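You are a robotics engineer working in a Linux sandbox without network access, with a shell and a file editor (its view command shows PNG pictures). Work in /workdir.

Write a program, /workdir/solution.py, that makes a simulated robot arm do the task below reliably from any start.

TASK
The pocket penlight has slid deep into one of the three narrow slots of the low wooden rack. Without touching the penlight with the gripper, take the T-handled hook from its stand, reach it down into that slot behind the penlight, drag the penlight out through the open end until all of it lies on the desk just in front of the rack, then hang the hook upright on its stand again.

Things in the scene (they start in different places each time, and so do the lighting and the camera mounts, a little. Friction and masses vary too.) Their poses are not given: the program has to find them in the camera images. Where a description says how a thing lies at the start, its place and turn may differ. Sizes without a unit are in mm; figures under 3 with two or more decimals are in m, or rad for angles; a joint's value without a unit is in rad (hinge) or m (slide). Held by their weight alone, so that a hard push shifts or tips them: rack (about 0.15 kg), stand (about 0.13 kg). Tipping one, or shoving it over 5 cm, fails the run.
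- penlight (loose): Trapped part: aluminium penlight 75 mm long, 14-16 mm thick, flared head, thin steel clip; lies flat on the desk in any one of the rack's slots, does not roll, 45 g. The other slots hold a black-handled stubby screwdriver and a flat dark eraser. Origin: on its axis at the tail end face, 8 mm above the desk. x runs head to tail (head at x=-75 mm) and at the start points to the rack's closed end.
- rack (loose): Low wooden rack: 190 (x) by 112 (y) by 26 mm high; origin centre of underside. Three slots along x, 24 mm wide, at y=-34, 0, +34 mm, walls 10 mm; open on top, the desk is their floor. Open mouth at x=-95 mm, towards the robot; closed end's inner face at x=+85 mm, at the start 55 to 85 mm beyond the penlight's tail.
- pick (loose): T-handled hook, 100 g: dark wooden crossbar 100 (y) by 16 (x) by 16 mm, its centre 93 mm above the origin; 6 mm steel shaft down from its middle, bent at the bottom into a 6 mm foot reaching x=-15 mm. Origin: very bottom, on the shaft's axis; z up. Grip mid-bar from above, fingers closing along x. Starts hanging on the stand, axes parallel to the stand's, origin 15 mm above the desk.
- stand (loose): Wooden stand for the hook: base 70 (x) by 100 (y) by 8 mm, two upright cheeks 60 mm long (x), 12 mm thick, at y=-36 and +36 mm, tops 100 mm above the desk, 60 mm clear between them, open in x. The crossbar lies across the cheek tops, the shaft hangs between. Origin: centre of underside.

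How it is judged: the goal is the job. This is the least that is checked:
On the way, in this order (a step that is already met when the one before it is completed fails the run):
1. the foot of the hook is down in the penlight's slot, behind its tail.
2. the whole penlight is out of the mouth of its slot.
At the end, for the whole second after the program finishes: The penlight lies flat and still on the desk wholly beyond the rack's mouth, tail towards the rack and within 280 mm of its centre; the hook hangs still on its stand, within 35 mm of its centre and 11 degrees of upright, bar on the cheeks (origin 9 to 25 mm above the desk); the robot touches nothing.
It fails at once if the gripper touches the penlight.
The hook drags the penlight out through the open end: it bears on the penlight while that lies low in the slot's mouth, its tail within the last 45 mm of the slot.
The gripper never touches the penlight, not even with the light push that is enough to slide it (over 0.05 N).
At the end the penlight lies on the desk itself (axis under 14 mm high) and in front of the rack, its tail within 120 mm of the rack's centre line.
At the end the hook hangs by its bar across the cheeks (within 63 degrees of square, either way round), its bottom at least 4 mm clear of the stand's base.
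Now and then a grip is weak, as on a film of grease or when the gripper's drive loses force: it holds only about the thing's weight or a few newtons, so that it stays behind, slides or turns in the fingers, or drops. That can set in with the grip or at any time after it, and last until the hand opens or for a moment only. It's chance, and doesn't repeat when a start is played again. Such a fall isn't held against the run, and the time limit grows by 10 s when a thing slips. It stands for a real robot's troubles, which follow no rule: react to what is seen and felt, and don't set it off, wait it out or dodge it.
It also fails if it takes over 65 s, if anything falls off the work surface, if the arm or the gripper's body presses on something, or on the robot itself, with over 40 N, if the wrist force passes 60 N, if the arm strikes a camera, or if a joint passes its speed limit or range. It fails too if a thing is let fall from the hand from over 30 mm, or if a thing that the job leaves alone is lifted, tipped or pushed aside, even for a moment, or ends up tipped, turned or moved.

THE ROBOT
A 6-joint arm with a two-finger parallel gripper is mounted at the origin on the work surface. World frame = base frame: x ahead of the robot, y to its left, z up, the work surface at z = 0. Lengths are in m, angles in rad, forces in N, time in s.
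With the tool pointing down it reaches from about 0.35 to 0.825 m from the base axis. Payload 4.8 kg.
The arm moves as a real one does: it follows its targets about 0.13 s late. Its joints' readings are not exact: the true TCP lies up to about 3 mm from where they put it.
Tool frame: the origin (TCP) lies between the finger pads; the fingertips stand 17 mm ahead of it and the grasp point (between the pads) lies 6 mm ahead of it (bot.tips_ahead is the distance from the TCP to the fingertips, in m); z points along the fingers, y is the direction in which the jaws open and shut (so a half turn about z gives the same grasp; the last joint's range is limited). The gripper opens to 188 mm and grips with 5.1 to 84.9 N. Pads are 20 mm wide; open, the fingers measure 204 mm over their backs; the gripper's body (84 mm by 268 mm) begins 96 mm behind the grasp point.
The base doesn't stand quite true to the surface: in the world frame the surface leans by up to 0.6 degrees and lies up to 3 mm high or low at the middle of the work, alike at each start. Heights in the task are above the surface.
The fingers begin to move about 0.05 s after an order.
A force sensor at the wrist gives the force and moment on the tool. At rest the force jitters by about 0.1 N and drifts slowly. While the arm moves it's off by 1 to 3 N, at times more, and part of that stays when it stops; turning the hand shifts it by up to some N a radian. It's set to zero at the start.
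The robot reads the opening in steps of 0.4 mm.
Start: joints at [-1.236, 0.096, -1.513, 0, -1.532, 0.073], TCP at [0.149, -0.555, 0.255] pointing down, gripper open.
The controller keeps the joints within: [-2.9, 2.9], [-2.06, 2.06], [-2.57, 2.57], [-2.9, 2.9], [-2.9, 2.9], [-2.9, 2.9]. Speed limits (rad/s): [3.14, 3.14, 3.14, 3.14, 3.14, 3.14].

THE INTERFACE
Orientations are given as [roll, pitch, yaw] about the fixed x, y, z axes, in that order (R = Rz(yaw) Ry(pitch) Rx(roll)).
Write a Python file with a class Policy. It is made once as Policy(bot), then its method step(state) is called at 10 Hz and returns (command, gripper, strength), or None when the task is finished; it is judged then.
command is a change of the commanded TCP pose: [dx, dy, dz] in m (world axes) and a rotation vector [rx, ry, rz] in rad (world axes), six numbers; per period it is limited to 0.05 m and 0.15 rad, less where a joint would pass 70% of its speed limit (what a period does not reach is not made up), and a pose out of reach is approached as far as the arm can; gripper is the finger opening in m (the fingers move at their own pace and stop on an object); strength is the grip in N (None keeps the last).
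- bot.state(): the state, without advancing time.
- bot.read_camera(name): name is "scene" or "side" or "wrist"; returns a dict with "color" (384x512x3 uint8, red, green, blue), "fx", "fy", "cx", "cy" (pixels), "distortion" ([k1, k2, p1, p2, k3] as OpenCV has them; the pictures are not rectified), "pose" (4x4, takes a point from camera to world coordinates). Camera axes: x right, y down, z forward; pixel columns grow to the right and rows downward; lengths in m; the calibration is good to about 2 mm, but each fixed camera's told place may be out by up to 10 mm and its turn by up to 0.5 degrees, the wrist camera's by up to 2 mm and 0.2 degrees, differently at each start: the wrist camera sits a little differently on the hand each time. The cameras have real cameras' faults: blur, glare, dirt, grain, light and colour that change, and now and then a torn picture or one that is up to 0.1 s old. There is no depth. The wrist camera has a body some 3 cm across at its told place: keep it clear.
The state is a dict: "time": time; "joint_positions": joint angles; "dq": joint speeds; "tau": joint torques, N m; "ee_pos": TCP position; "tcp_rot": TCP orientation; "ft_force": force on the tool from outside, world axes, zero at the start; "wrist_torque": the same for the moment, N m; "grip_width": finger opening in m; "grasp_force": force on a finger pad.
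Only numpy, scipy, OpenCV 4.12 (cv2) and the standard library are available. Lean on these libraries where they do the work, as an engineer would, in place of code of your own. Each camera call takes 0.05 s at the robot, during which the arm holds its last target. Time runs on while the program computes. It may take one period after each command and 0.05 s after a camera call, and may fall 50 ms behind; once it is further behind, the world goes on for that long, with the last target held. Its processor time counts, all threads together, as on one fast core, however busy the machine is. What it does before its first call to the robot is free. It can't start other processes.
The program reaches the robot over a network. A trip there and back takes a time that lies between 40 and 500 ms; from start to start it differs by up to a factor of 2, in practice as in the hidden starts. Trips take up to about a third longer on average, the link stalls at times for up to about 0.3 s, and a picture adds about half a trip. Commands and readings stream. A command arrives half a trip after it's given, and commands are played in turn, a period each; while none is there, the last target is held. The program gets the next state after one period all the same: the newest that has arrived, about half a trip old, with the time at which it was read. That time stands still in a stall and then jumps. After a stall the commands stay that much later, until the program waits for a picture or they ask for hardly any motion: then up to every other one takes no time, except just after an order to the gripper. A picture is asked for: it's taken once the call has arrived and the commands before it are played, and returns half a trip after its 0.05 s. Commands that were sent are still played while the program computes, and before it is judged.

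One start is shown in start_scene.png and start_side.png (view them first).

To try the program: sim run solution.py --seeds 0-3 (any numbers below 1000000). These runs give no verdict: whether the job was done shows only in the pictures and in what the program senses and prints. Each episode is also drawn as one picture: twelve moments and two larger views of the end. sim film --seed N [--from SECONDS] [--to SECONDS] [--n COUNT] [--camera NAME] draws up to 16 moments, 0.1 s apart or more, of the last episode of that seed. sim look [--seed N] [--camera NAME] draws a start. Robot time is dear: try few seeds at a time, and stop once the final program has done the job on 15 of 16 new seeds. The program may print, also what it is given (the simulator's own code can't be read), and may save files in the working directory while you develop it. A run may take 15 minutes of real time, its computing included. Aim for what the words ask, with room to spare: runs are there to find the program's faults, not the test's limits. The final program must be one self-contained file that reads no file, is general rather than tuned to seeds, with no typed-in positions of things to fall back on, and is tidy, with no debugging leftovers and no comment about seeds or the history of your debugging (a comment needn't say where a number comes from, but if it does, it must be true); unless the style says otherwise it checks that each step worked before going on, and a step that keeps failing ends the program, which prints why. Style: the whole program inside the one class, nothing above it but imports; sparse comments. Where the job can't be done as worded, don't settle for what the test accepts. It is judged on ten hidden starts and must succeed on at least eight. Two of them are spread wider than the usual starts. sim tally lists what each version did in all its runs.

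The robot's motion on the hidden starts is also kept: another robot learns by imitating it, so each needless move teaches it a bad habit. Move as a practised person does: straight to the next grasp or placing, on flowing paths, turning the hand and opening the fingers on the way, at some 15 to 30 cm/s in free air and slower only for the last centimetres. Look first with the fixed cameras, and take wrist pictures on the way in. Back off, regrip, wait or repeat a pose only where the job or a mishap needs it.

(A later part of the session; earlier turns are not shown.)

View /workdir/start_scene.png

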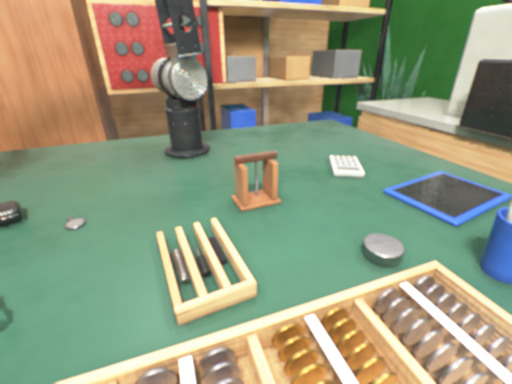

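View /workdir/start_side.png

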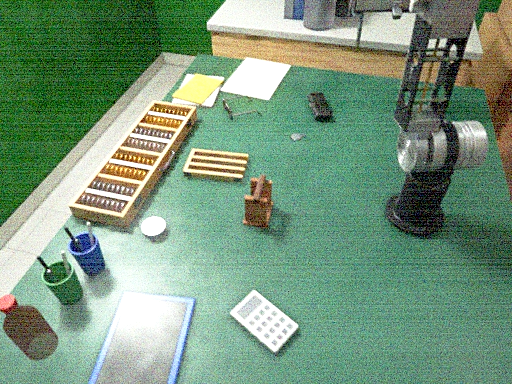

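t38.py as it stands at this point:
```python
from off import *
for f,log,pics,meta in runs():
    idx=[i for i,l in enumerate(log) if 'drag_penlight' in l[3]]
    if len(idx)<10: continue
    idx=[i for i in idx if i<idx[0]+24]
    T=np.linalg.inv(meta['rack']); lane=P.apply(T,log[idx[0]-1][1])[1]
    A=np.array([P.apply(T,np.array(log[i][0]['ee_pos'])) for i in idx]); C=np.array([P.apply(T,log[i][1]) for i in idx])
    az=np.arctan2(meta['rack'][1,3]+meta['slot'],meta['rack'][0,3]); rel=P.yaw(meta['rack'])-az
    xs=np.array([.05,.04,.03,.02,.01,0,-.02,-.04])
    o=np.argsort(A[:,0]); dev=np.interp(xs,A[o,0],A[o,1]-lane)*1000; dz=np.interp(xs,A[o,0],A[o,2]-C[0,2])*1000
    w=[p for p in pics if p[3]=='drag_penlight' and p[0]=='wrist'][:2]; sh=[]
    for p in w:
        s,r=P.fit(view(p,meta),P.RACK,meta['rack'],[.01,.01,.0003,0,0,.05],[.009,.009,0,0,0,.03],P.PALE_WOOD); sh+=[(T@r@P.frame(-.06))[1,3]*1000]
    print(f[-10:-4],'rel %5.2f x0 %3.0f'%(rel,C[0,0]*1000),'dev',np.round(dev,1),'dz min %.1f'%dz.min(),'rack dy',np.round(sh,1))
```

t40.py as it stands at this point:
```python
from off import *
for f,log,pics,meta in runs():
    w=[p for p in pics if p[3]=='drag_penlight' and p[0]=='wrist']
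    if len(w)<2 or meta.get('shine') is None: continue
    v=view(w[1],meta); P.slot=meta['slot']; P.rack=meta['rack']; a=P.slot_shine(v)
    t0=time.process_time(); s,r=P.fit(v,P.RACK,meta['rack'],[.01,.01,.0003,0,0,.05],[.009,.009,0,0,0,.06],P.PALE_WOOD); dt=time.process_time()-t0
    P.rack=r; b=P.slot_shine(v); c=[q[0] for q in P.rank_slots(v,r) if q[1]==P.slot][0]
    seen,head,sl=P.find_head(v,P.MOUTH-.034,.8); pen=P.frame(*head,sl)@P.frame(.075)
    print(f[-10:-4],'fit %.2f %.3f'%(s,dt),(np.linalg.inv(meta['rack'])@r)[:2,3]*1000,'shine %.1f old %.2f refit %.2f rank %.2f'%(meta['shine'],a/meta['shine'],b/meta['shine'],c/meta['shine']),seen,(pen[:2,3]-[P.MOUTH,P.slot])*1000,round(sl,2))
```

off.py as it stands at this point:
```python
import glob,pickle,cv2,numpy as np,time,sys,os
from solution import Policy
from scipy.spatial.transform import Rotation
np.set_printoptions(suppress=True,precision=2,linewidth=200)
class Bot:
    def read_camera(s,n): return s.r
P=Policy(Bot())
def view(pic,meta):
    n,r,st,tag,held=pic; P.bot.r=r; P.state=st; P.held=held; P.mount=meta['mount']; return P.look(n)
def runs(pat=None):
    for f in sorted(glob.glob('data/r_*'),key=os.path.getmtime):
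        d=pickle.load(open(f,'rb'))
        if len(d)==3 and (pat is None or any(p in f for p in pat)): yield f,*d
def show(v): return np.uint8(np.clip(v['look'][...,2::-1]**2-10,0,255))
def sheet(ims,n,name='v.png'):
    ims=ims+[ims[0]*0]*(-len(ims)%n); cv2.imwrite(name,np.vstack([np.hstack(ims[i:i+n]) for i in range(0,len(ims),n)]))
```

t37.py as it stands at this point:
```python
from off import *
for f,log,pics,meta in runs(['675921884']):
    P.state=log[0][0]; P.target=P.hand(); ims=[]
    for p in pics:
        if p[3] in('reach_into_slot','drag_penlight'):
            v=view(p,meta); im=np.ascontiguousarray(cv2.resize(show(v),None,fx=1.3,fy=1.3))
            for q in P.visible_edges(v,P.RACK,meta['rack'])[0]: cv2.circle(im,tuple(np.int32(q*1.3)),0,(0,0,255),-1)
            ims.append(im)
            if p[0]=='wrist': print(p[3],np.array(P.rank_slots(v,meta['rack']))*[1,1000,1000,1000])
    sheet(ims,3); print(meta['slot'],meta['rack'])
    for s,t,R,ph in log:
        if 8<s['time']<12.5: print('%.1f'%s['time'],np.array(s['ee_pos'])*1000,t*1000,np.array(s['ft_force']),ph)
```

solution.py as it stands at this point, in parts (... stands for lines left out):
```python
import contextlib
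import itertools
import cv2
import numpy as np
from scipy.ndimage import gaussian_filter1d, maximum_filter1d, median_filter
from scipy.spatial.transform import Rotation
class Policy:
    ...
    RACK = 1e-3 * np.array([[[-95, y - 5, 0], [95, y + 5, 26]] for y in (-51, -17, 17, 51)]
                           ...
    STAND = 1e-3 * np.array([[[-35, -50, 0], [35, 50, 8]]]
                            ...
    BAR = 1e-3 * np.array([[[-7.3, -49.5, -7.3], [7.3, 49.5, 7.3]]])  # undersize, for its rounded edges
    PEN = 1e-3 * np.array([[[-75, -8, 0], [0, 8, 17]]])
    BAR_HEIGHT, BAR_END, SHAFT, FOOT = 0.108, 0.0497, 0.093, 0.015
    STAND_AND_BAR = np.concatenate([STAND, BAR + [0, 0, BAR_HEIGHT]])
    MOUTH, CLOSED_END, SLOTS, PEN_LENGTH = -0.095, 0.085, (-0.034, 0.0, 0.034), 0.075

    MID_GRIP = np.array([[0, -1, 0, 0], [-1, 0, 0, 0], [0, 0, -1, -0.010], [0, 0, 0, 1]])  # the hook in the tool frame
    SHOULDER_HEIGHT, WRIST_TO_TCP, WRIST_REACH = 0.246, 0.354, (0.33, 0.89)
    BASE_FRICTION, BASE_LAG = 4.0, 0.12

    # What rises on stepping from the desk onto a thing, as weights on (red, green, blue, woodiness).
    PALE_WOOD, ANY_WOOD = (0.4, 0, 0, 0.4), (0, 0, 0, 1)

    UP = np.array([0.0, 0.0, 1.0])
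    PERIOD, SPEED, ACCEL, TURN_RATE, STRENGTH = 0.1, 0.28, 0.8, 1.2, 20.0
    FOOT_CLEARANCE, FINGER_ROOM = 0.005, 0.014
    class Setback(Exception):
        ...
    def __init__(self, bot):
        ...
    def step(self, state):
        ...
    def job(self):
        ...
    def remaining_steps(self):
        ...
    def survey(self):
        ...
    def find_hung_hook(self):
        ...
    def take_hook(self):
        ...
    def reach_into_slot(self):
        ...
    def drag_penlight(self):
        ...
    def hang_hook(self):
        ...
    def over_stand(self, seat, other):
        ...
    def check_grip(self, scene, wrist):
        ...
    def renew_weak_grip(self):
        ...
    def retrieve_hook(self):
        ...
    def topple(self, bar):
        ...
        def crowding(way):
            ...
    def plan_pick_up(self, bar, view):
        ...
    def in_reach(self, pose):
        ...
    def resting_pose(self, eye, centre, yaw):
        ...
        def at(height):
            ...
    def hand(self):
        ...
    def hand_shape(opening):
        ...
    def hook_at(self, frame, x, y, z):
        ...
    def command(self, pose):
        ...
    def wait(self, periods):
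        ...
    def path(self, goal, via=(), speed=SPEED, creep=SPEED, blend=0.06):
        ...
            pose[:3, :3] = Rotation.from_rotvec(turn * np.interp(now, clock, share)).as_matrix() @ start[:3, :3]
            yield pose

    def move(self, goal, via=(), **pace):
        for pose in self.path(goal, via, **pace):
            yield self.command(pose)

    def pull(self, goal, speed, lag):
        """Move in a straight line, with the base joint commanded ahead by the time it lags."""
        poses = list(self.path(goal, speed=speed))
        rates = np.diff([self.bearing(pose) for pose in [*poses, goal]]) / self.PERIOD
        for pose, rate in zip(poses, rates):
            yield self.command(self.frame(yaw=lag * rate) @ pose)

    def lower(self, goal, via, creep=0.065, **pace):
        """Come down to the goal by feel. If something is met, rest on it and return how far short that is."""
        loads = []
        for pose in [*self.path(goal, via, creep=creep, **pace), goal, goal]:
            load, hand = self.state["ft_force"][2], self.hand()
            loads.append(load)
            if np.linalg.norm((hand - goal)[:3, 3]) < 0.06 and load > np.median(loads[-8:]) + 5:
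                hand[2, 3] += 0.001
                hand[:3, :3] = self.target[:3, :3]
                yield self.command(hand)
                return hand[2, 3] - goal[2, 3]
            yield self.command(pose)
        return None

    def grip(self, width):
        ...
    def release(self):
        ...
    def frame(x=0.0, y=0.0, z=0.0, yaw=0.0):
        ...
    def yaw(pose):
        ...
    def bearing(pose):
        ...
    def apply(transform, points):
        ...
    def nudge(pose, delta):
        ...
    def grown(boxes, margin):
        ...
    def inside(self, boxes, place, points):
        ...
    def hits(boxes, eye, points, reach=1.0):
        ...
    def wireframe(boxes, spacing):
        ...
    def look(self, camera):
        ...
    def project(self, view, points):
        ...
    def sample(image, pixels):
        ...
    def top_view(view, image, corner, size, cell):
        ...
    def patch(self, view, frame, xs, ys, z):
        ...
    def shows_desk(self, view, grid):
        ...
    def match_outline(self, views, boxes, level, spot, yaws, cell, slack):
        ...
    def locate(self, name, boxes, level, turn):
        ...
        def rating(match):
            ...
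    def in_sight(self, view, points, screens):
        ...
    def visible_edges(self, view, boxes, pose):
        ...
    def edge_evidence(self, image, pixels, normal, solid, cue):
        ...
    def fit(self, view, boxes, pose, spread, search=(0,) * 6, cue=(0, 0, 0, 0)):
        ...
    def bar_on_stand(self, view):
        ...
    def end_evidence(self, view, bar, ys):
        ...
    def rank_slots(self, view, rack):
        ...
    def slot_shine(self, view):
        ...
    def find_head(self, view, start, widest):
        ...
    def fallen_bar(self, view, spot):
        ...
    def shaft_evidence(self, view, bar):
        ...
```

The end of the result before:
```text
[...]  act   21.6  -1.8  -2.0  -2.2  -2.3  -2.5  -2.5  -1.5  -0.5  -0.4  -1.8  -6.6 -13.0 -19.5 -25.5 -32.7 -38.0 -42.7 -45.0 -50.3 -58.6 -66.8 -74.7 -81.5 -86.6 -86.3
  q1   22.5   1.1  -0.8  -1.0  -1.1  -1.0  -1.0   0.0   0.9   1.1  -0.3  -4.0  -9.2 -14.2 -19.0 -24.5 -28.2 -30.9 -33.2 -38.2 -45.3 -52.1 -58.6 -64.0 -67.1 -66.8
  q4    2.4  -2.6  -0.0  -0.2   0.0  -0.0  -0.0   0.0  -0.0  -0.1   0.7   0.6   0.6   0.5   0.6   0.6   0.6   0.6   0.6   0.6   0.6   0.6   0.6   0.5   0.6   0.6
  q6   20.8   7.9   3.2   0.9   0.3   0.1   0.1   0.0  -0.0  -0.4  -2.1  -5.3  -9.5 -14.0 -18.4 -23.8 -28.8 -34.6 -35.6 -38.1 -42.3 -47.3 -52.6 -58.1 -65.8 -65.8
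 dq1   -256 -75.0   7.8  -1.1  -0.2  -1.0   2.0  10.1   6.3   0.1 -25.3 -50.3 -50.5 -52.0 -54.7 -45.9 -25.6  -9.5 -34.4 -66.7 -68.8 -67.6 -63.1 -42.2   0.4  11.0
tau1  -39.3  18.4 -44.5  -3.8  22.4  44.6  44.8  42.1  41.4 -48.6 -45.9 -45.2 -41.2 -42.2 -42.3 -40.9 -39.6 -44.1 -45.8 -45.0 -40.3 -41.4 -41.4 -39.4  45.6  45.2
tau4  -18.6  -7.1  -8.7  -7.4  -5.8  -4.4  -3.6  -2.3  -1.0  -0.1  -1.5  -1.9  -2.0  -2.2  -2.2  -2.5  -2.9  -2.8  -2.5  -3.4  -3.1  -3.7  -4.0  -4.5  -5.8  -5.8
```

```bash
cd /workdir && python3 - <<'E'
s=open('solution.py').read()
s=s.replace("    BASE_FRICTION, BASE_LAG = 4.0, 0.12\n","    BASE_FRICTION, BASE_LAG, BASE_LEAD_LIMIT = 4.0, 0.12, 0.0055\n")
s=s.replace("""        rates = np.diff([self.bearing(pose) for pose in [*poses, goal]]) / self.PERIOD
        for pose, rate in zip(poses, rates):
            yield self.command(self.frame(yaw=lag * rate) @ pose)
""","""        leads = lag * np.diff([self.bearing(pose) for pose in [*poses, goal]]) / self.PERIOD
        for pose, lead in zip(poses, np.clip(leads, -self.BASE_LEAD_LIMIT, self.BASE_LEAD_LIMIT)):
            yield self.command(self.frame(yaw=lead) @ pose)
""")
open('solution.py','w').write(s)
E
cat solution.py wrap.py wrap2.py > dev.py; for s in 212 209 211; do sim run dev.py --seeds $s | grep -v drawn; done; python3 t38.py | tail -3; python3 t40.py | tail -3
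```

```text
seed 212: ran (19.02 s, 0.75 s of it while the program computed)
  peaks (forces smoothed over 0.04 s; joint_speed as a share of its limit): {'wrist_N': 3.95, 'joint_speed': 0.26}
  printed:
    data/r_123483573.pkl
      10.4 lag 0.12
      11.3 head True [-128.21  -37.54    0.  ] -0.05
      11.3 lag 0.12
      12.2 head True [-195.27  -44.67    0.  ] 0.1
    Done: the penlight is out and the hook hangs on its stand.
1 run
seed 209: ran (16.03 s, 0.72 s of it while the program computed)
  peaks (forces smoothed over 0.04 s; joint_speed as a share of its limit): {'wrist_N': 3.93, 'joint_speed': 0.22}
  printed:
    data/r_148484736.pkl
      9.0 lag 0.0
      10.0 head True [-131.   29.    0.] -0.0
      10.0 lag 0.0
      10.8 head True [-192.57   23.81    0.  ] 0.05
    Done: the penlight is out and the hook hangs on its stand.
1 run
seed 211: ran (18.37 s, 0.94 s of it while the program computed)
  peaks (forces smoothed over 0.04 s; joint_speed as a share of its limit): {'wrist_N': 15.63, 'joint_speed': 0.3}
  printed:
    data/r_170830265.pkl
      10.5 lag 0.12
      11.5 head True [-121.   -6.    0.] -0.0
      11.5 lag 0.12
      12.4 head True [-176.38  -26.17    0.  ] 0.3
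    Done: the penlight is out and the hook hangs on its stand.
    WEAK [(10.4, 14.9)] 1
1 run
483573 rel  0.50 x0  51 dev [0.9 2.  2.2 1.7 1.5 1.3 1.3 0.1] dz min -4.2 rack dy [-0.1  0. ]
484736 rel -0.23 x0  61 dev [-0.7 -0.6 -0.4 -0.4 -0.4 -0.3 -0.4  1.5] dz min -4.0 rack dy [0.1 0.1]
830265 rel  0.22 x0  57 dev [0.7 0.8 0.9 0.9 0.9 1.  2.1 2.7] dz min -0.2 rack dy [0.4 0.1]
483573 fit 0.90 0.029 [0.04 0.02] shine 9.2 old 0.03 refit 0.03 rank -0.01 True [-25.64  -3.18] 0.1
484736 fit 0.84 0.035 [0.27 0.04] shine 6.3 old 0.02 refit 0.02 rank -0.37 True [-22.66  -6.44] 0.05
830265 fit 0.84 0.033 [0.28 0.09] shine 6.3 old 0.31 refit 0.31 rank 0.31 True [-10.98  -3.35] 0.3
```

```bash
cd /workdir && sed -i "s/675921884/170830265/; s/8<s\['time'\]<12.5/9.2<s['time']<12.6/; s/np.array(s\['ft_force'\]),ph/np.array(s['ft_force']),round(s['grasp_force'],1),ph/" t37.py && python3 t37.py; python3 - <<'E'
from off import *
for f,log,pics,meta in runs(['170830265']):
    for p in pics: print(p[0],p[3],None if p[4] is None else np.round(p[4][:3,3]*1000,1), None if p[4] is None else np.round(p[4][:3,2],2))
E
```

View /workdir/v.png

```text
reach_into_slot [[  6.53   0.    19.     1.72]
 [  0.22 -34.     5.   -34.75]
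 [  0.11  34.     4.    32.01]]
drag_penlight [[  3.48  34.    -8.    34.33]
 [  2.53   0.   -10.     1.54]
 [  1.84 -34.     5.   -34.24]]
drag_penlight [[  1.94   0.   -10.    -0.89]
 [  0.69 -34.   -10.   -35.12]
 [  0.25  34.   -10.    34.09]]
0.0 [[ 1.   -0.06  0.    0.64]
 [ 0.06  1.    0.   -0.1 ]
 [ 0.    0.    1.   -0.  ]
 [ 0.    0.    0.    1.  ]]
9.3 [656.33 -19.18 156.14] [672.14 -48.65 155.24] [-0.39  0.01 -1.19] 20.0 reach_into_slot/lower
9.4 [660.3  -19.86 155.93] [681.94 -65.37 154.44] [-0.48  4.23 -1.38] 20.0 reach_into_slot/lower
9.5 [667.18 -32.87 155.55] [691.3  -81.32 149.58] [ 0.19 -0.   -0.72] 20.0 reach_into_slot/lower
9.6 [675.73 -49.28 154.6 ] [697.19 -91.38 136.65] [-0.4  -0.46 -0.76] 20.0 reach_into_slot/lower
9.7 [685.34 -66.09 152.39] [698.85 -94.2  121.84] [ 0.16  0.9  -0.33] 20.0 reach_into_slot/lower
9.8 [693.87 -82.14 145.16] [698.9  -94.29 113.74] [0.5  0.16 0.21] 20.0 reach_into_slot/lower
9.9 [697.43 -96.1  132.35] [698.9  -94.29 107.44] [ 0.63 -5.05 -1.79] 20.0 reach_into_slot/lower
10.0 [699.2  -96.09 122.91] [698.9  -94.29 101.13] [ 0.08  0.46 -0.05] 20.0 reach_into_slot/lower
10.1 [700.53 -95.9  114.71] [698.9  -94.29  94.83] [ 0.51  0.09 -0.64] 20.0 reach_into_slot/lower
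10.2 [699.92 -95.84 107.97] [698.9  -94.29  91.17] [-0.39 -0.09 -1.24] 20.0 reach_into_slot/lower
10.3 [699.1  -95.79 100.49] [698.9  -94.29  91.17] [-0.42  0.18 -0.39] 20.0 reach_into_slot/lower
10.4 [698.53 -95.38  94.6 ] [698.9  -94.29  91.17] [-0.12  0.05 -1.2 ] 14.9 reach_into_slot/lower
10.5 [698.29 -95.24  91.67] [695.23 -96.97  91.17] [-0.15  0.05 -0.81] 20.0 drag_penlight/pull/pull
10.6 [698.69 -94.61  91.21] [685.14 -98.4   91.17] [ 0.12 -0.01 -0.32] 20.0 drag_penlight/pull/pull
10.7 [698.69 -94.51  90.82] [672.35 -99.35  91.17] [0.09 0.18 9.86] 20.0 drag_penlight/pull/pull
10.8 [697.71 -94.44  90.82] [ 659.55 -100.29   91.17] [ 3.98 -0.05 10.14] 20.0 drag_penlight/pull/pull
10.9 [689.19 -94.19  90.93] [ 646.76 -101.24   91.17] [3.14 0.18 9.78] 20.0 drag_penlight/pull/pull
11.0 [676.2  -94.86  91.07] [ 633.96 -102.19   91.17] [ 1.96  0.37 10.1 ] 20.0 drag_penlight/pull/pull
11.0 [669.95 -95.25  91.14] [ 621.18 -103.06   91.17] [2.28 0.41 9.93] 20.0 drag_penlight/pull/pull
11.0 [669.95 -95.25  91.14] [ 608.5  -103.3    91.17] [2.28 0.41 9.93] 20.0 drag_penlight/pull/pull
11.3 [643.24 -96.96  91.42] [ 598.83 -102.15   91.17] [1.33 0.33 9.77] 20.0 drag_penlight/pull/pull
11.4 [638.01 -97.12  91.48] [ 595.65 -101.45   91.17] [ 2.93 -0.4   9.71] 20.0 drag_penlight/pull/pull
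11.5 [626.34 -97.5   91.6 ] [ 591.16 -105.49   91.17] [ 2.8  -0.69 10.31] 20.0 drag_penlight/pull/pull
11.8 [602.97 -96.91  91.84] [ 581.6  -107.36   91.17] [ 1.97 -0.74 10.56] 20.0 drag_penlight/pull/pull
11.9 [601.14 -97.24  91.86] [ 571.78 -109.28   91.17] [ 2.63  0.06 11.35] 20.0 drag_penlight/pull/pull
12.0 [595.55 -98.67  91.92] [ 561.97 -111.2    91.17] [ 2.33  1.78 11.49] 20.0 drag_penlight/pull/pull
12.1 [ 586.8  -100.77   92.01] [ 552.16 -113.12   91.17] [ 2.56  2.06 11.79] 20.0 drag_penlight/pull/pull
12.2 [ 577.28 -102.84   92.11] [ 542.84 -113.85   91.17] [ 2.37  1.41 11.65] 20.0 drag_penlight/pull/pull
12.3 [ 568.39 -104.73   92.2 ] [ 539.3  -112.79   91.17] [ 2.51  1.41 11.36] 20.0 drag_penlight/pull/pull
12.4 [ 558.04 -106.61   92.31] [ 539.57 -112.77   95.22] [ 2.23  1.02 10.37] 20.0 hang_hook/lower
wrist step None None
scene survey None None
side survey None None
wrist find_hung_hook None None
scene reach_into_slot [ 0.4  0.  -6.5] [ 0.  0. -1.]
wrist reach_into_slot [ 0.4  0.  -6.5] [ 0.  0. -1.]
wrist drag_penlight [ 0.9  0.  -6.5] [ 0.  0. -1.]
scene drag_penlight [ 0.9  0.  -6.5] [ 0.  0. -1.]
wrist drag_penlight [ 0.9  0.  -6.5] [ 0.  0. -1.]
wrist find_hung_hook None None
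```

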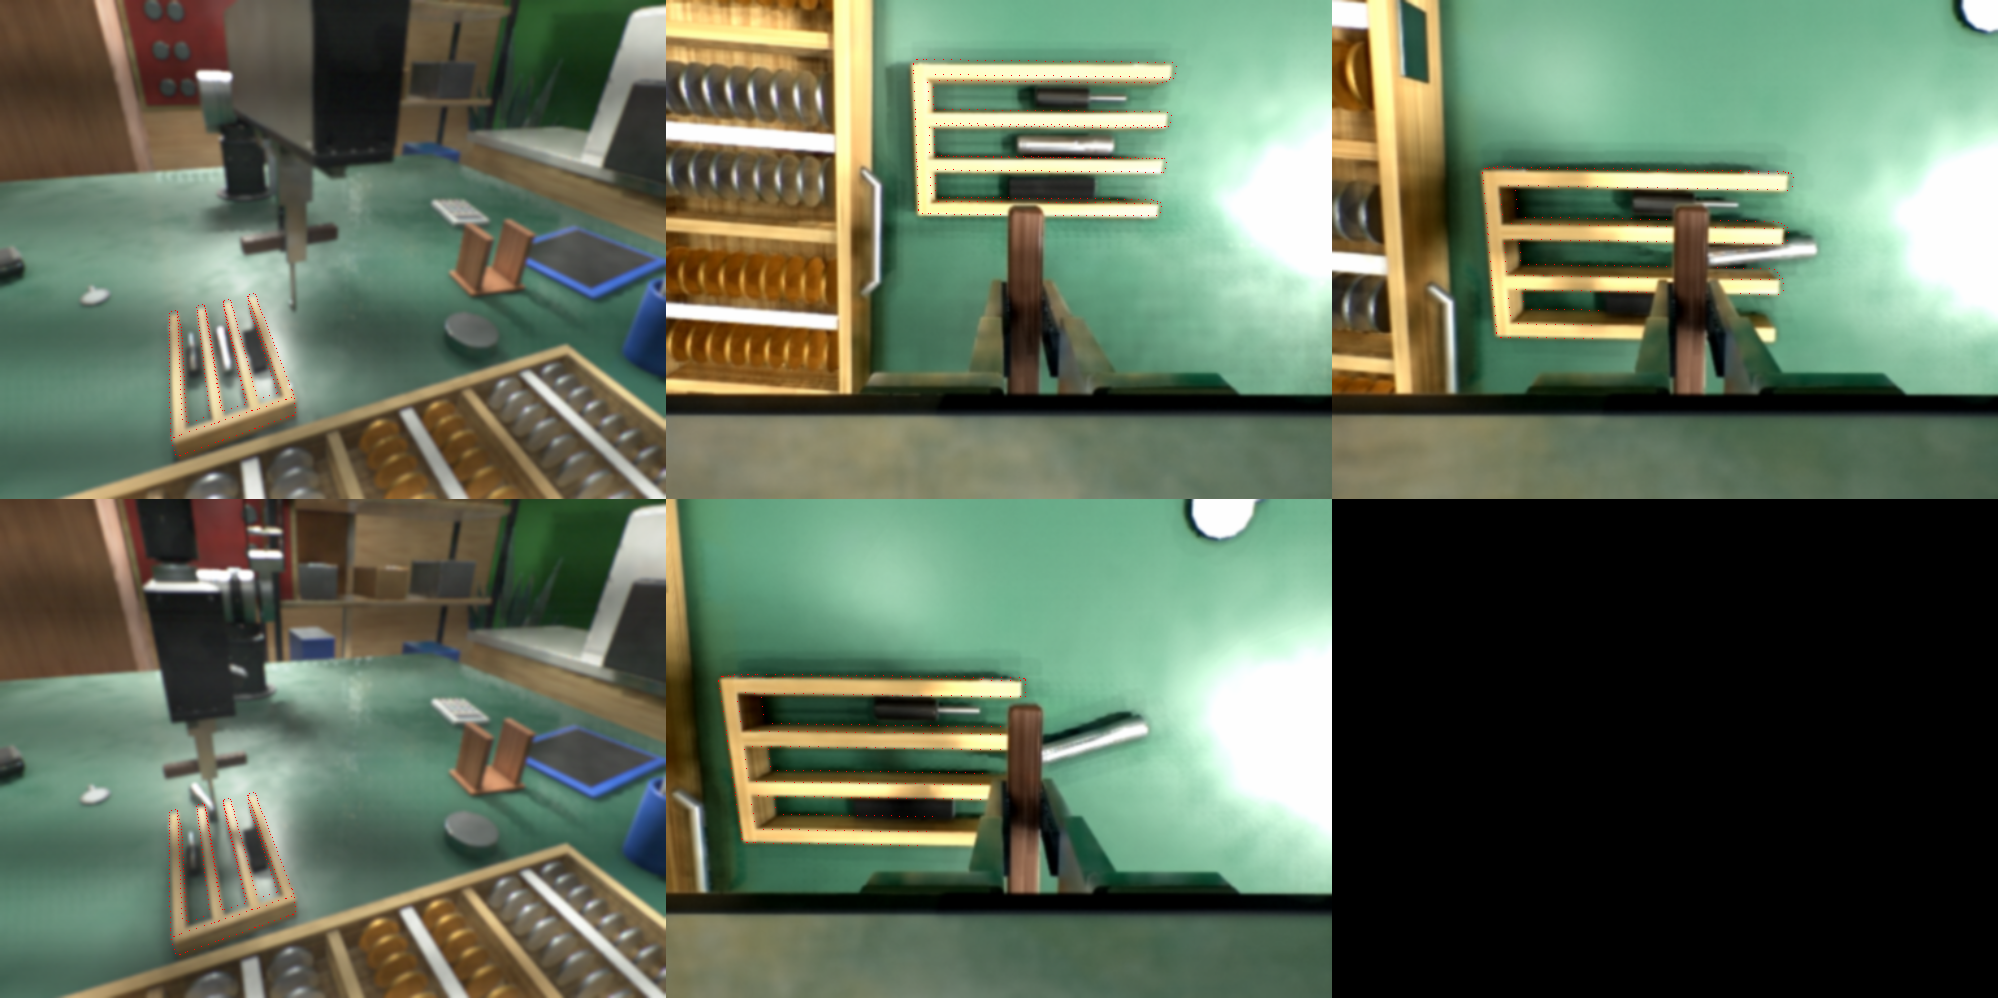

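```bash
cd /workdir && python3 - <<'E'
s=open('solution.py').read()
old=s[s.index('    def pull('):s.index('    def lower(')]
new='''    def pull(self, goal, speed, lag):
        """Draw the hook along, with the base joint commanded ahead by its lag; ease up if the foot scrapes the desk."""
        poses, unloaded, lift = list(self.path(goal, speed=speed)), self.state["ft_force"][2], 0.0
        leads = lag * np.diff([self.bearing(pose) for pose in [*poses, goal]]) / self.PERIOD
        for pose, lead in zip(poses, np.clip(leads, -self.BASE_LEAD_LIMIT, self.BASE_LEAD_LIMIT)):
            if self.state["ft_force"][2] > unloaded + 5:
                lift = min(lift + 0.002, self.FOOT_CLEARANCE)
            yield self.command(self.frame(z=lift, yaw=lead) @ pose)
        self.held = self.held @ self.frame(z=-lift)

'''
s=s.replace(old,new)
open('solution.py','w').write(s)
E
cat solution.py wrap.py wrap2.py > dev.py; cat >> dev.py <<'E'
_P3=Policy
class Policy(_P3):
    def reach_into_slot(s):
        s.held=s.held@s.frame(z=0.0045)
        yield from super().reach_into_slot()
E
sim run dev.py --seeds 211 | grep -v drawn; f=$(ls -t data | head -1 | sed 's/r_//;s/.pkl//'); sed -i "s/170830265/$f/" t37.py; python3 t37.py | tail -26; python3 t40.py | tail -1
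```

```text
seed 211: ran (18.09 s, 0.63 s of it while the program computed)
  peaks (forces smoothed over 0.04 s; joint_speed as a share of its limit): {'wrist_N': 7.13, 'joint_speed': 0.3}
  printed:
    data/r_249798286.pkl
      10.1 lag 0.12
      11.0 head True [-134.32   -8.57    0.  ] 0.1
      11.0 lag 0.12
      12.1 head True [-192.69  -18.01    0.  ] 0.2
    Done: the penlight is out and the hook hangs on its stand.
1 run
9.3 [684.52 -64.36 148.25] [698.78 -94.03 117.36] [ 0.37 -0.39 -0.3 ] 20.0 reach_into_slot/reach_into_slot/lower
9.4 [693.2  -80.49 141.58] [698.83 -94.12 109.27] [1.21 0.31 0.59] 20.0 reach_into_slot/reach_into_slot/lower
9.5 [697.39 -95.02 128.97] [698.83 -94.12 102.96] [ 0.65 -4.96 -1.11] 20.0 reach_into_slot/reach_into_slot/lower
9.6 [698.89 -95.85 118.97] [698.83 -94.12  96.66] [ 0.6   1.46 -0.92] 20.0 reach_into_slot/reach_into_slot/lower
9.7 [700.5  -95.71 110.92] [698.83 -94.12  90.36] [ 0.79  0.56 -1.22] 20.0 reach_into_slot/reach_into_slot/lower
9.8 [699.88 -95.66 103.5 ] [698.83 -94.12  86.7 ] [ 0.82  0.29 -1.14] 20.0 reach_into_slot/reach_into_slot/lower
9.9 [699.13 -95.46  96.55] [698.83 -94.12  86.7 ] [-0.12 -0.47 -0.71] 20.0 reach_into_slot/reach_into_slot/lower
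10.0 [698.56 -95.18  90.9 ] [698.83 -94.12  86.7 ] [-0.16 -0.14 -1.04] 20.0 reach_into_slot/reach_into_slot/lower
10.1 [698.27 -95.02  87.28] [695.16 -96.8   86.7 ] [-0.01  0.12 -1.41] 20.0 drag_penlight/pull/pull
10.2 [698.54 -94.63  86.75] [685.07 -98.24  86.7 ] [-0.01  0.21 -0.48] 20.0 drag_penlight/pull/pull
10.3 [697.99 -94.36  84.94] [672.28 -99.19  88.7 ] [-0.42  0.47  6.66] 19.9 drag_penlight/pull/pull
10.4 [696.8  -94.34  84.99] [ 659.49 -100.14   90.7 ] [ 2.77 -0.33  5.95] 20.0 drag_penlight/pull/pull
10.5 [687.07 -93.99  85.12] [ 646.69 -101.09   91.7 ] [ 2.05 -0.02  5.2 ] 20.0 drag_penlight/pull/pull
10.6 [673.78 -94.5   85.36] [ 633.9  -102.05   91.7 ] [ 0.69 -0.74 -0.23] 20.0 drag_penlight/pull/pull
10.7 [661.43 -95.37  85.97] [ 621.11 -102.92   91.7 ] [ 0.45 -1.15 -1.7 ] 20.0 drag_penlight/pull/pull
10.8 [648.78 -96.39  87.06] [ 608.44 -103.17   91.7 ] [ 0.82  0.28 -0.73] 20.0 drag_penlight/pull/pull
10.9 [635.96 -97.4   87.41] [ 598.77 -102.03   91.7 ] [-0.27 -0.5  -1.45] 20.0 drag_penlight/pull/pull
11.0 [623.2  -98.22  87.61] [ 595.59 -101.32   91.7 ] [ 0.1   0.35 -0.63] 20.0 drag_penlight/pull/pull
11.0 [623.2  -98.22  87.61] [ 591.1  -105.36   91.7 ] [ 0.1   0.35 -0.63] 20.0 drag_penlight/pull/pull
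11.5 [596.04 -99.79  90.7 ] [ 581.53 -107.23   91.7 ] [ 0.35  0.3  -1.04] 20.0 drag_penlight/pull/pull
11.6 [ 595.4  -101.02   90.89] [ 571.72 -109.15   91.7 ] [ 0.46  0.34 -0.79] 20.0 drag_penlight/pull/pull
11.7 [ 591.63 -102.96   91.18] [ 561.91 -111.06   91.7 ] [-0.04  0.09 -0.11] 20.0 drag_penlight/pull/pull
11.8 [ 580.74 -105.86   91.27] [ 552.1  -112.98   91.7 ] [-0.71 -0.13 -0.87] 20.0 drag_penlight/pull/pull
11.9 [ 570.86 -108.21   91.39] [ 542.77 -113.7    91.7 ] [ 0.85 -0.01 -0.97] 20.0 drag_penlight/pull/pull
12.0 [ 561.95 -110.25   91.49] [ 539.24 -112.64   91.7 ] [ 0.07  0.38 -0.79] 20.0 drag_penlight/pull/pull
12.1 [ 551.39 -112.13   91.52] [ 539.5  -112.63   95.74] [ 0.68  0.49 -0.44] 20.0 hang_hook/lower
798286 fit 0.82 0.021 [0.28 0.11] shine 6.4 old 0.28 refit 0.28 rank 0.27 True [-24.19  -3.11] 0.2
```

```bash
cd /workdir && python3 -m pyflakes solution.py 2>&1 | head -3; awk 'length>125' solution.py; for r in 300-303 304-307 308-311 312-315; do sim run solution.py --seeds $r | grep -v drawn | tr -d '\n' | sed 's/seed /\nseed /g; s/peaks (forces.*limit)://g; s/(forces smoothed[^)]*)//g'; done; echo
python3 - <<'E'
import cv2,glob,numpy as np
A=[];B=[]
for s in range(300,316):
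    im=cv2.imread(sorted(glob.glob('/workdir/pics/film_*_%d.png'%s))[-1])
    a=cv2.resize(im[500:675,900:1150],None,fx=2,fy=2,interpolation=cv2.INTER_CUBIC); cv2.putText(a,str(s),(430,30),0,.8,(0,0,255),2); A.append(a)
    b=im[795:1020,180:460].copy(); cv2.putText(b,str(s),(5,25),0,.8,(0,0,255),2); B.append(b)
cv2.imwrite('/workdir/v.png',np.vstack([np.hstack(A[i:i+4]) for i in range(0,16,4)]))
cv2.imwrite('/workdir/v2.png',np.vstack([np.hstack(B[i:i+4]) for i in range(0,16,4)]))
E
```

View /workdir/v.png

View /workdir/v2.png

```text
        known = [(self.grown(self.BAR, 0.003), bar), (self.grown(shaft, 0.003), bar), (self.grown(self.RACK, 0.003), self.rack)]
                        plans.append((cost + seat[2, 2] + swing - 0.3 * seat[0, 2], down, width, held, self.frame(z=0.002) @ lean))

seed 300: ran (16.77 s, 0.47 s of it while the program computed)   {'wrist_N': 9.0, 'joint_speed': 0.26}  printed:    Done: the penlight is out and the hook hangs on its stand.4 run
seed 304: ran (17.86 s, 0.62 s of it while the program computed)   {'wrist_N': 3.8, 'joint_speed': 0.28}  printed:    Done: the penlight is out and the hook hangs on its stand.4 run
seed 308: ran (18.01 s, 0.34 s of it while the program computed)   {'wrist_N': 3.88, 'joint_speed': 0.5}  printed:    Done: the penlight is out and the hook hangs on its stand.4 run
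seed 312: ran (16.23 s, 0.43 s of it while the program computed)   {'wrist_N': 3.85, 'joint_speed': 0.23}  printed:    Done: the penlight is out and the hook hangs on its stand.4 run
```

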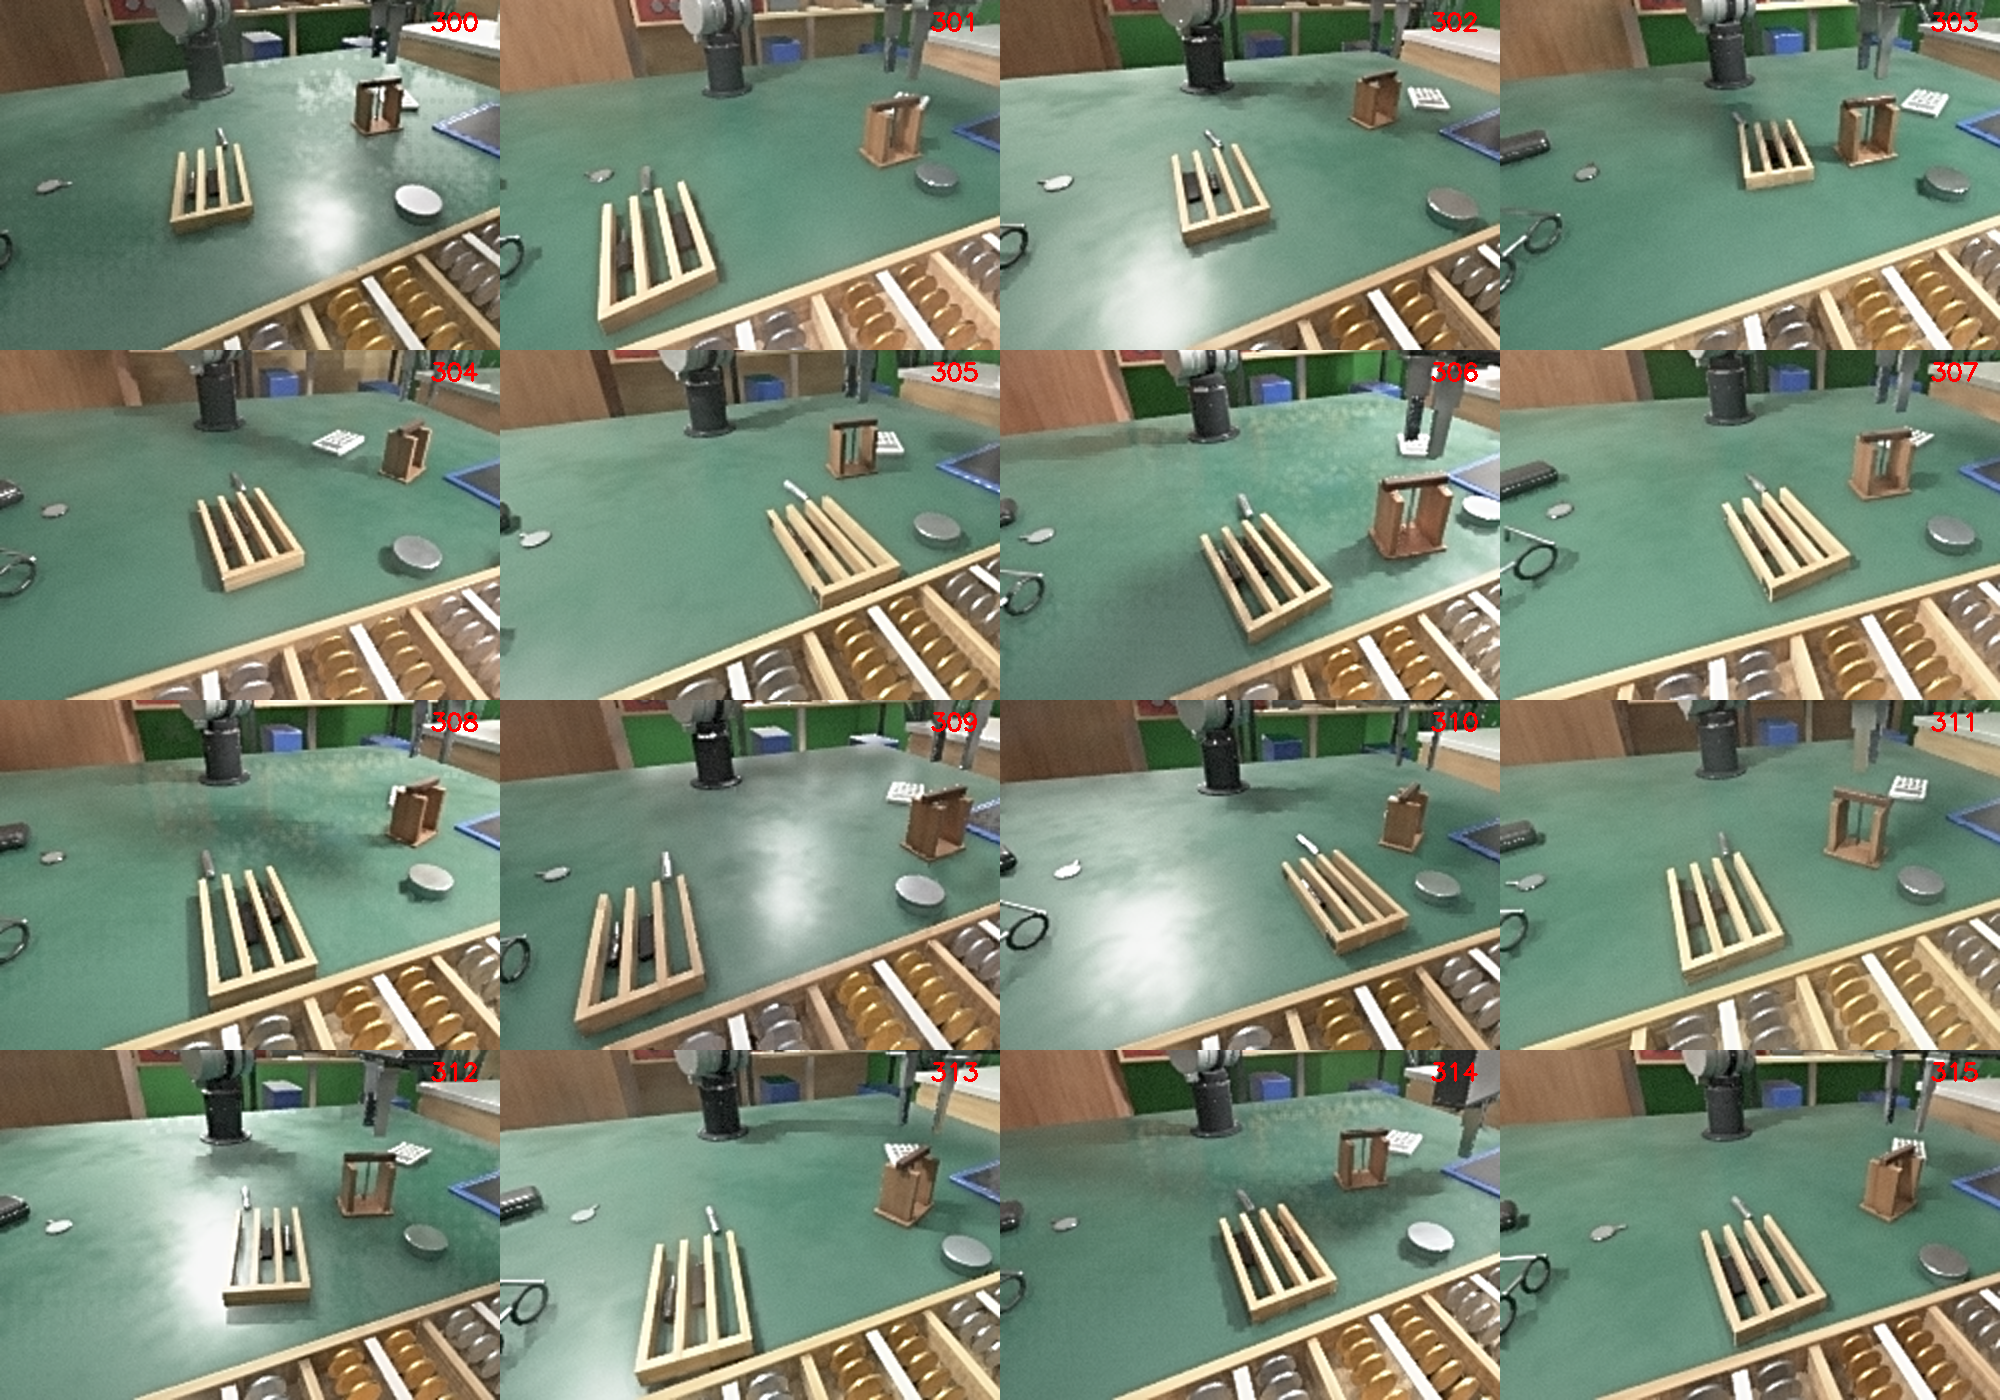

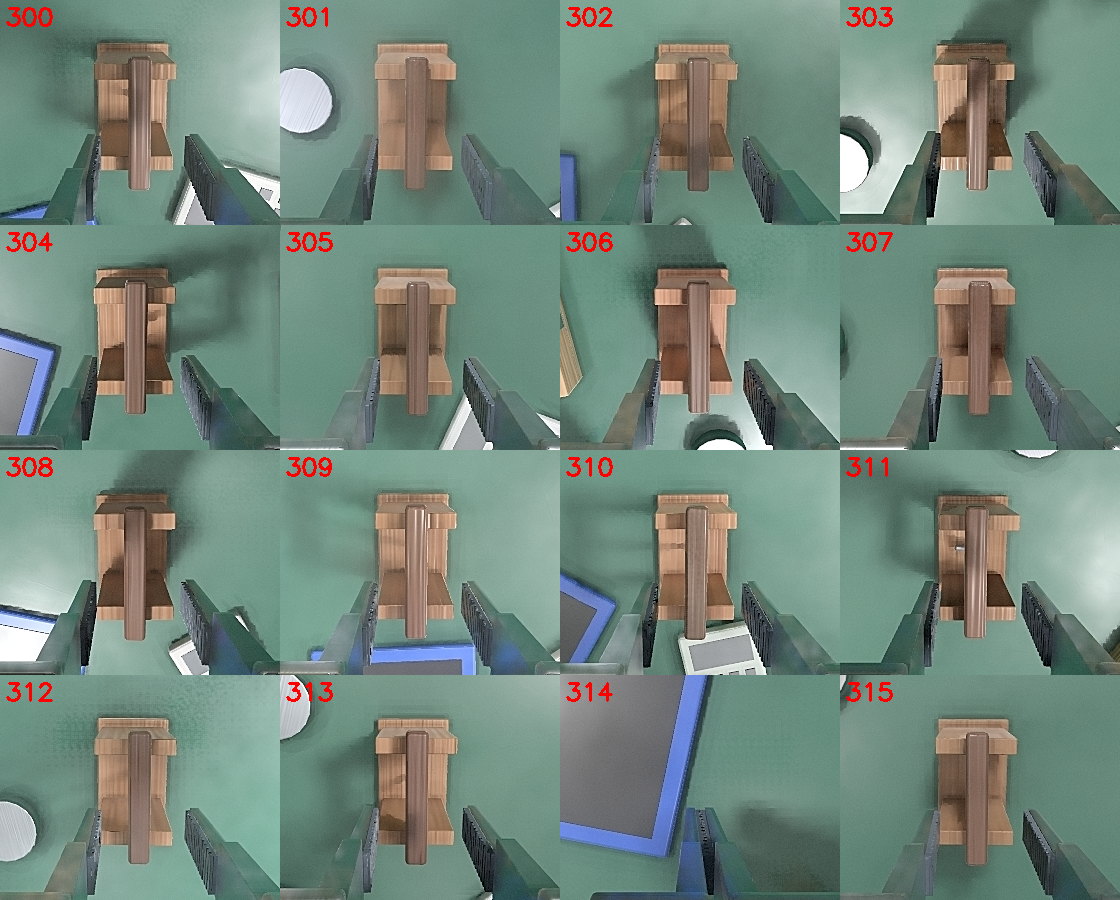

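```bash
cd /workdir && sim tally | tail -40; cp $(ls pics/film_*_314.png | tail -1) v.png
```

View /workdir/v.png

```text
versions 1-7: 53 runs
version 8, devs.py: 4 runs, on seeds 25-28; peak wrist force 28 N, highest fall 1 mm, largest shift of a thing to be left alone 2 mm
version 9, devd.py: 8 runs, on seeds 21-22,24-25,29-32; peak wrist force 21 N, highest fall 100 mm, largest shift of a thing to be left alone 39 mm
version 10, devf.py: 3 runs, on seeds 11,14,33; peak wrist force 4 N, highest fall 0 mm, largest shift of a thing to be left alone 0 mm
version 11, devd.py: 3 runs, on seeds 22,34-35; peak wrist force 14 N, highest fall 134 mm, largest shift of a thing to be left alone 0 mm
version 12, solution.py: 16 runs, on seeds 100-115; peak wrist force 16 N, highest fall 0 mm, largest shift of a thing to be left alone 0 mm
version 13, dev.py: 1 runs, on seeds 110; peak wrist force 5 N, highest fall 0 mm, largest shift of a thing to be left alone 0 mm
version 14, solution.py: 17 runs, on seeds 110,200-215; peak wrist force 7 N, highest fall 0 mm, largest shift of a thing to be left alone 3 mm
version 15, dev.py: 1 runs, on seeds 212; peak wrist force 4 N, highest fall 0 mm, largest shift of a thing to be left alone 3 mm
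version 16, dev.py: 3 runs, on seeds 201,205,212; peak wrist force 7 N, highest fall 0 mm, largest shift of a thing to be left alone 0 mm
version 17, dev.py: 3 runs, on seeds 209,211-212; peak wrist force 16 N, highest fall 0 mm, largest shift of a thing to be left alone 0 mm
version 18, dev.py: 1 runs, on seeds 211; peak wrist force 7 N, highest fall 0 mm, largest shift of a thing to be left alone 0 mm
version 19, solution.py as it stands: 16 runs, on seeds 300-315; peak wrist force 9 N, highest fall 0 mm, largest shift of a thing to be left alone 0 mm
```

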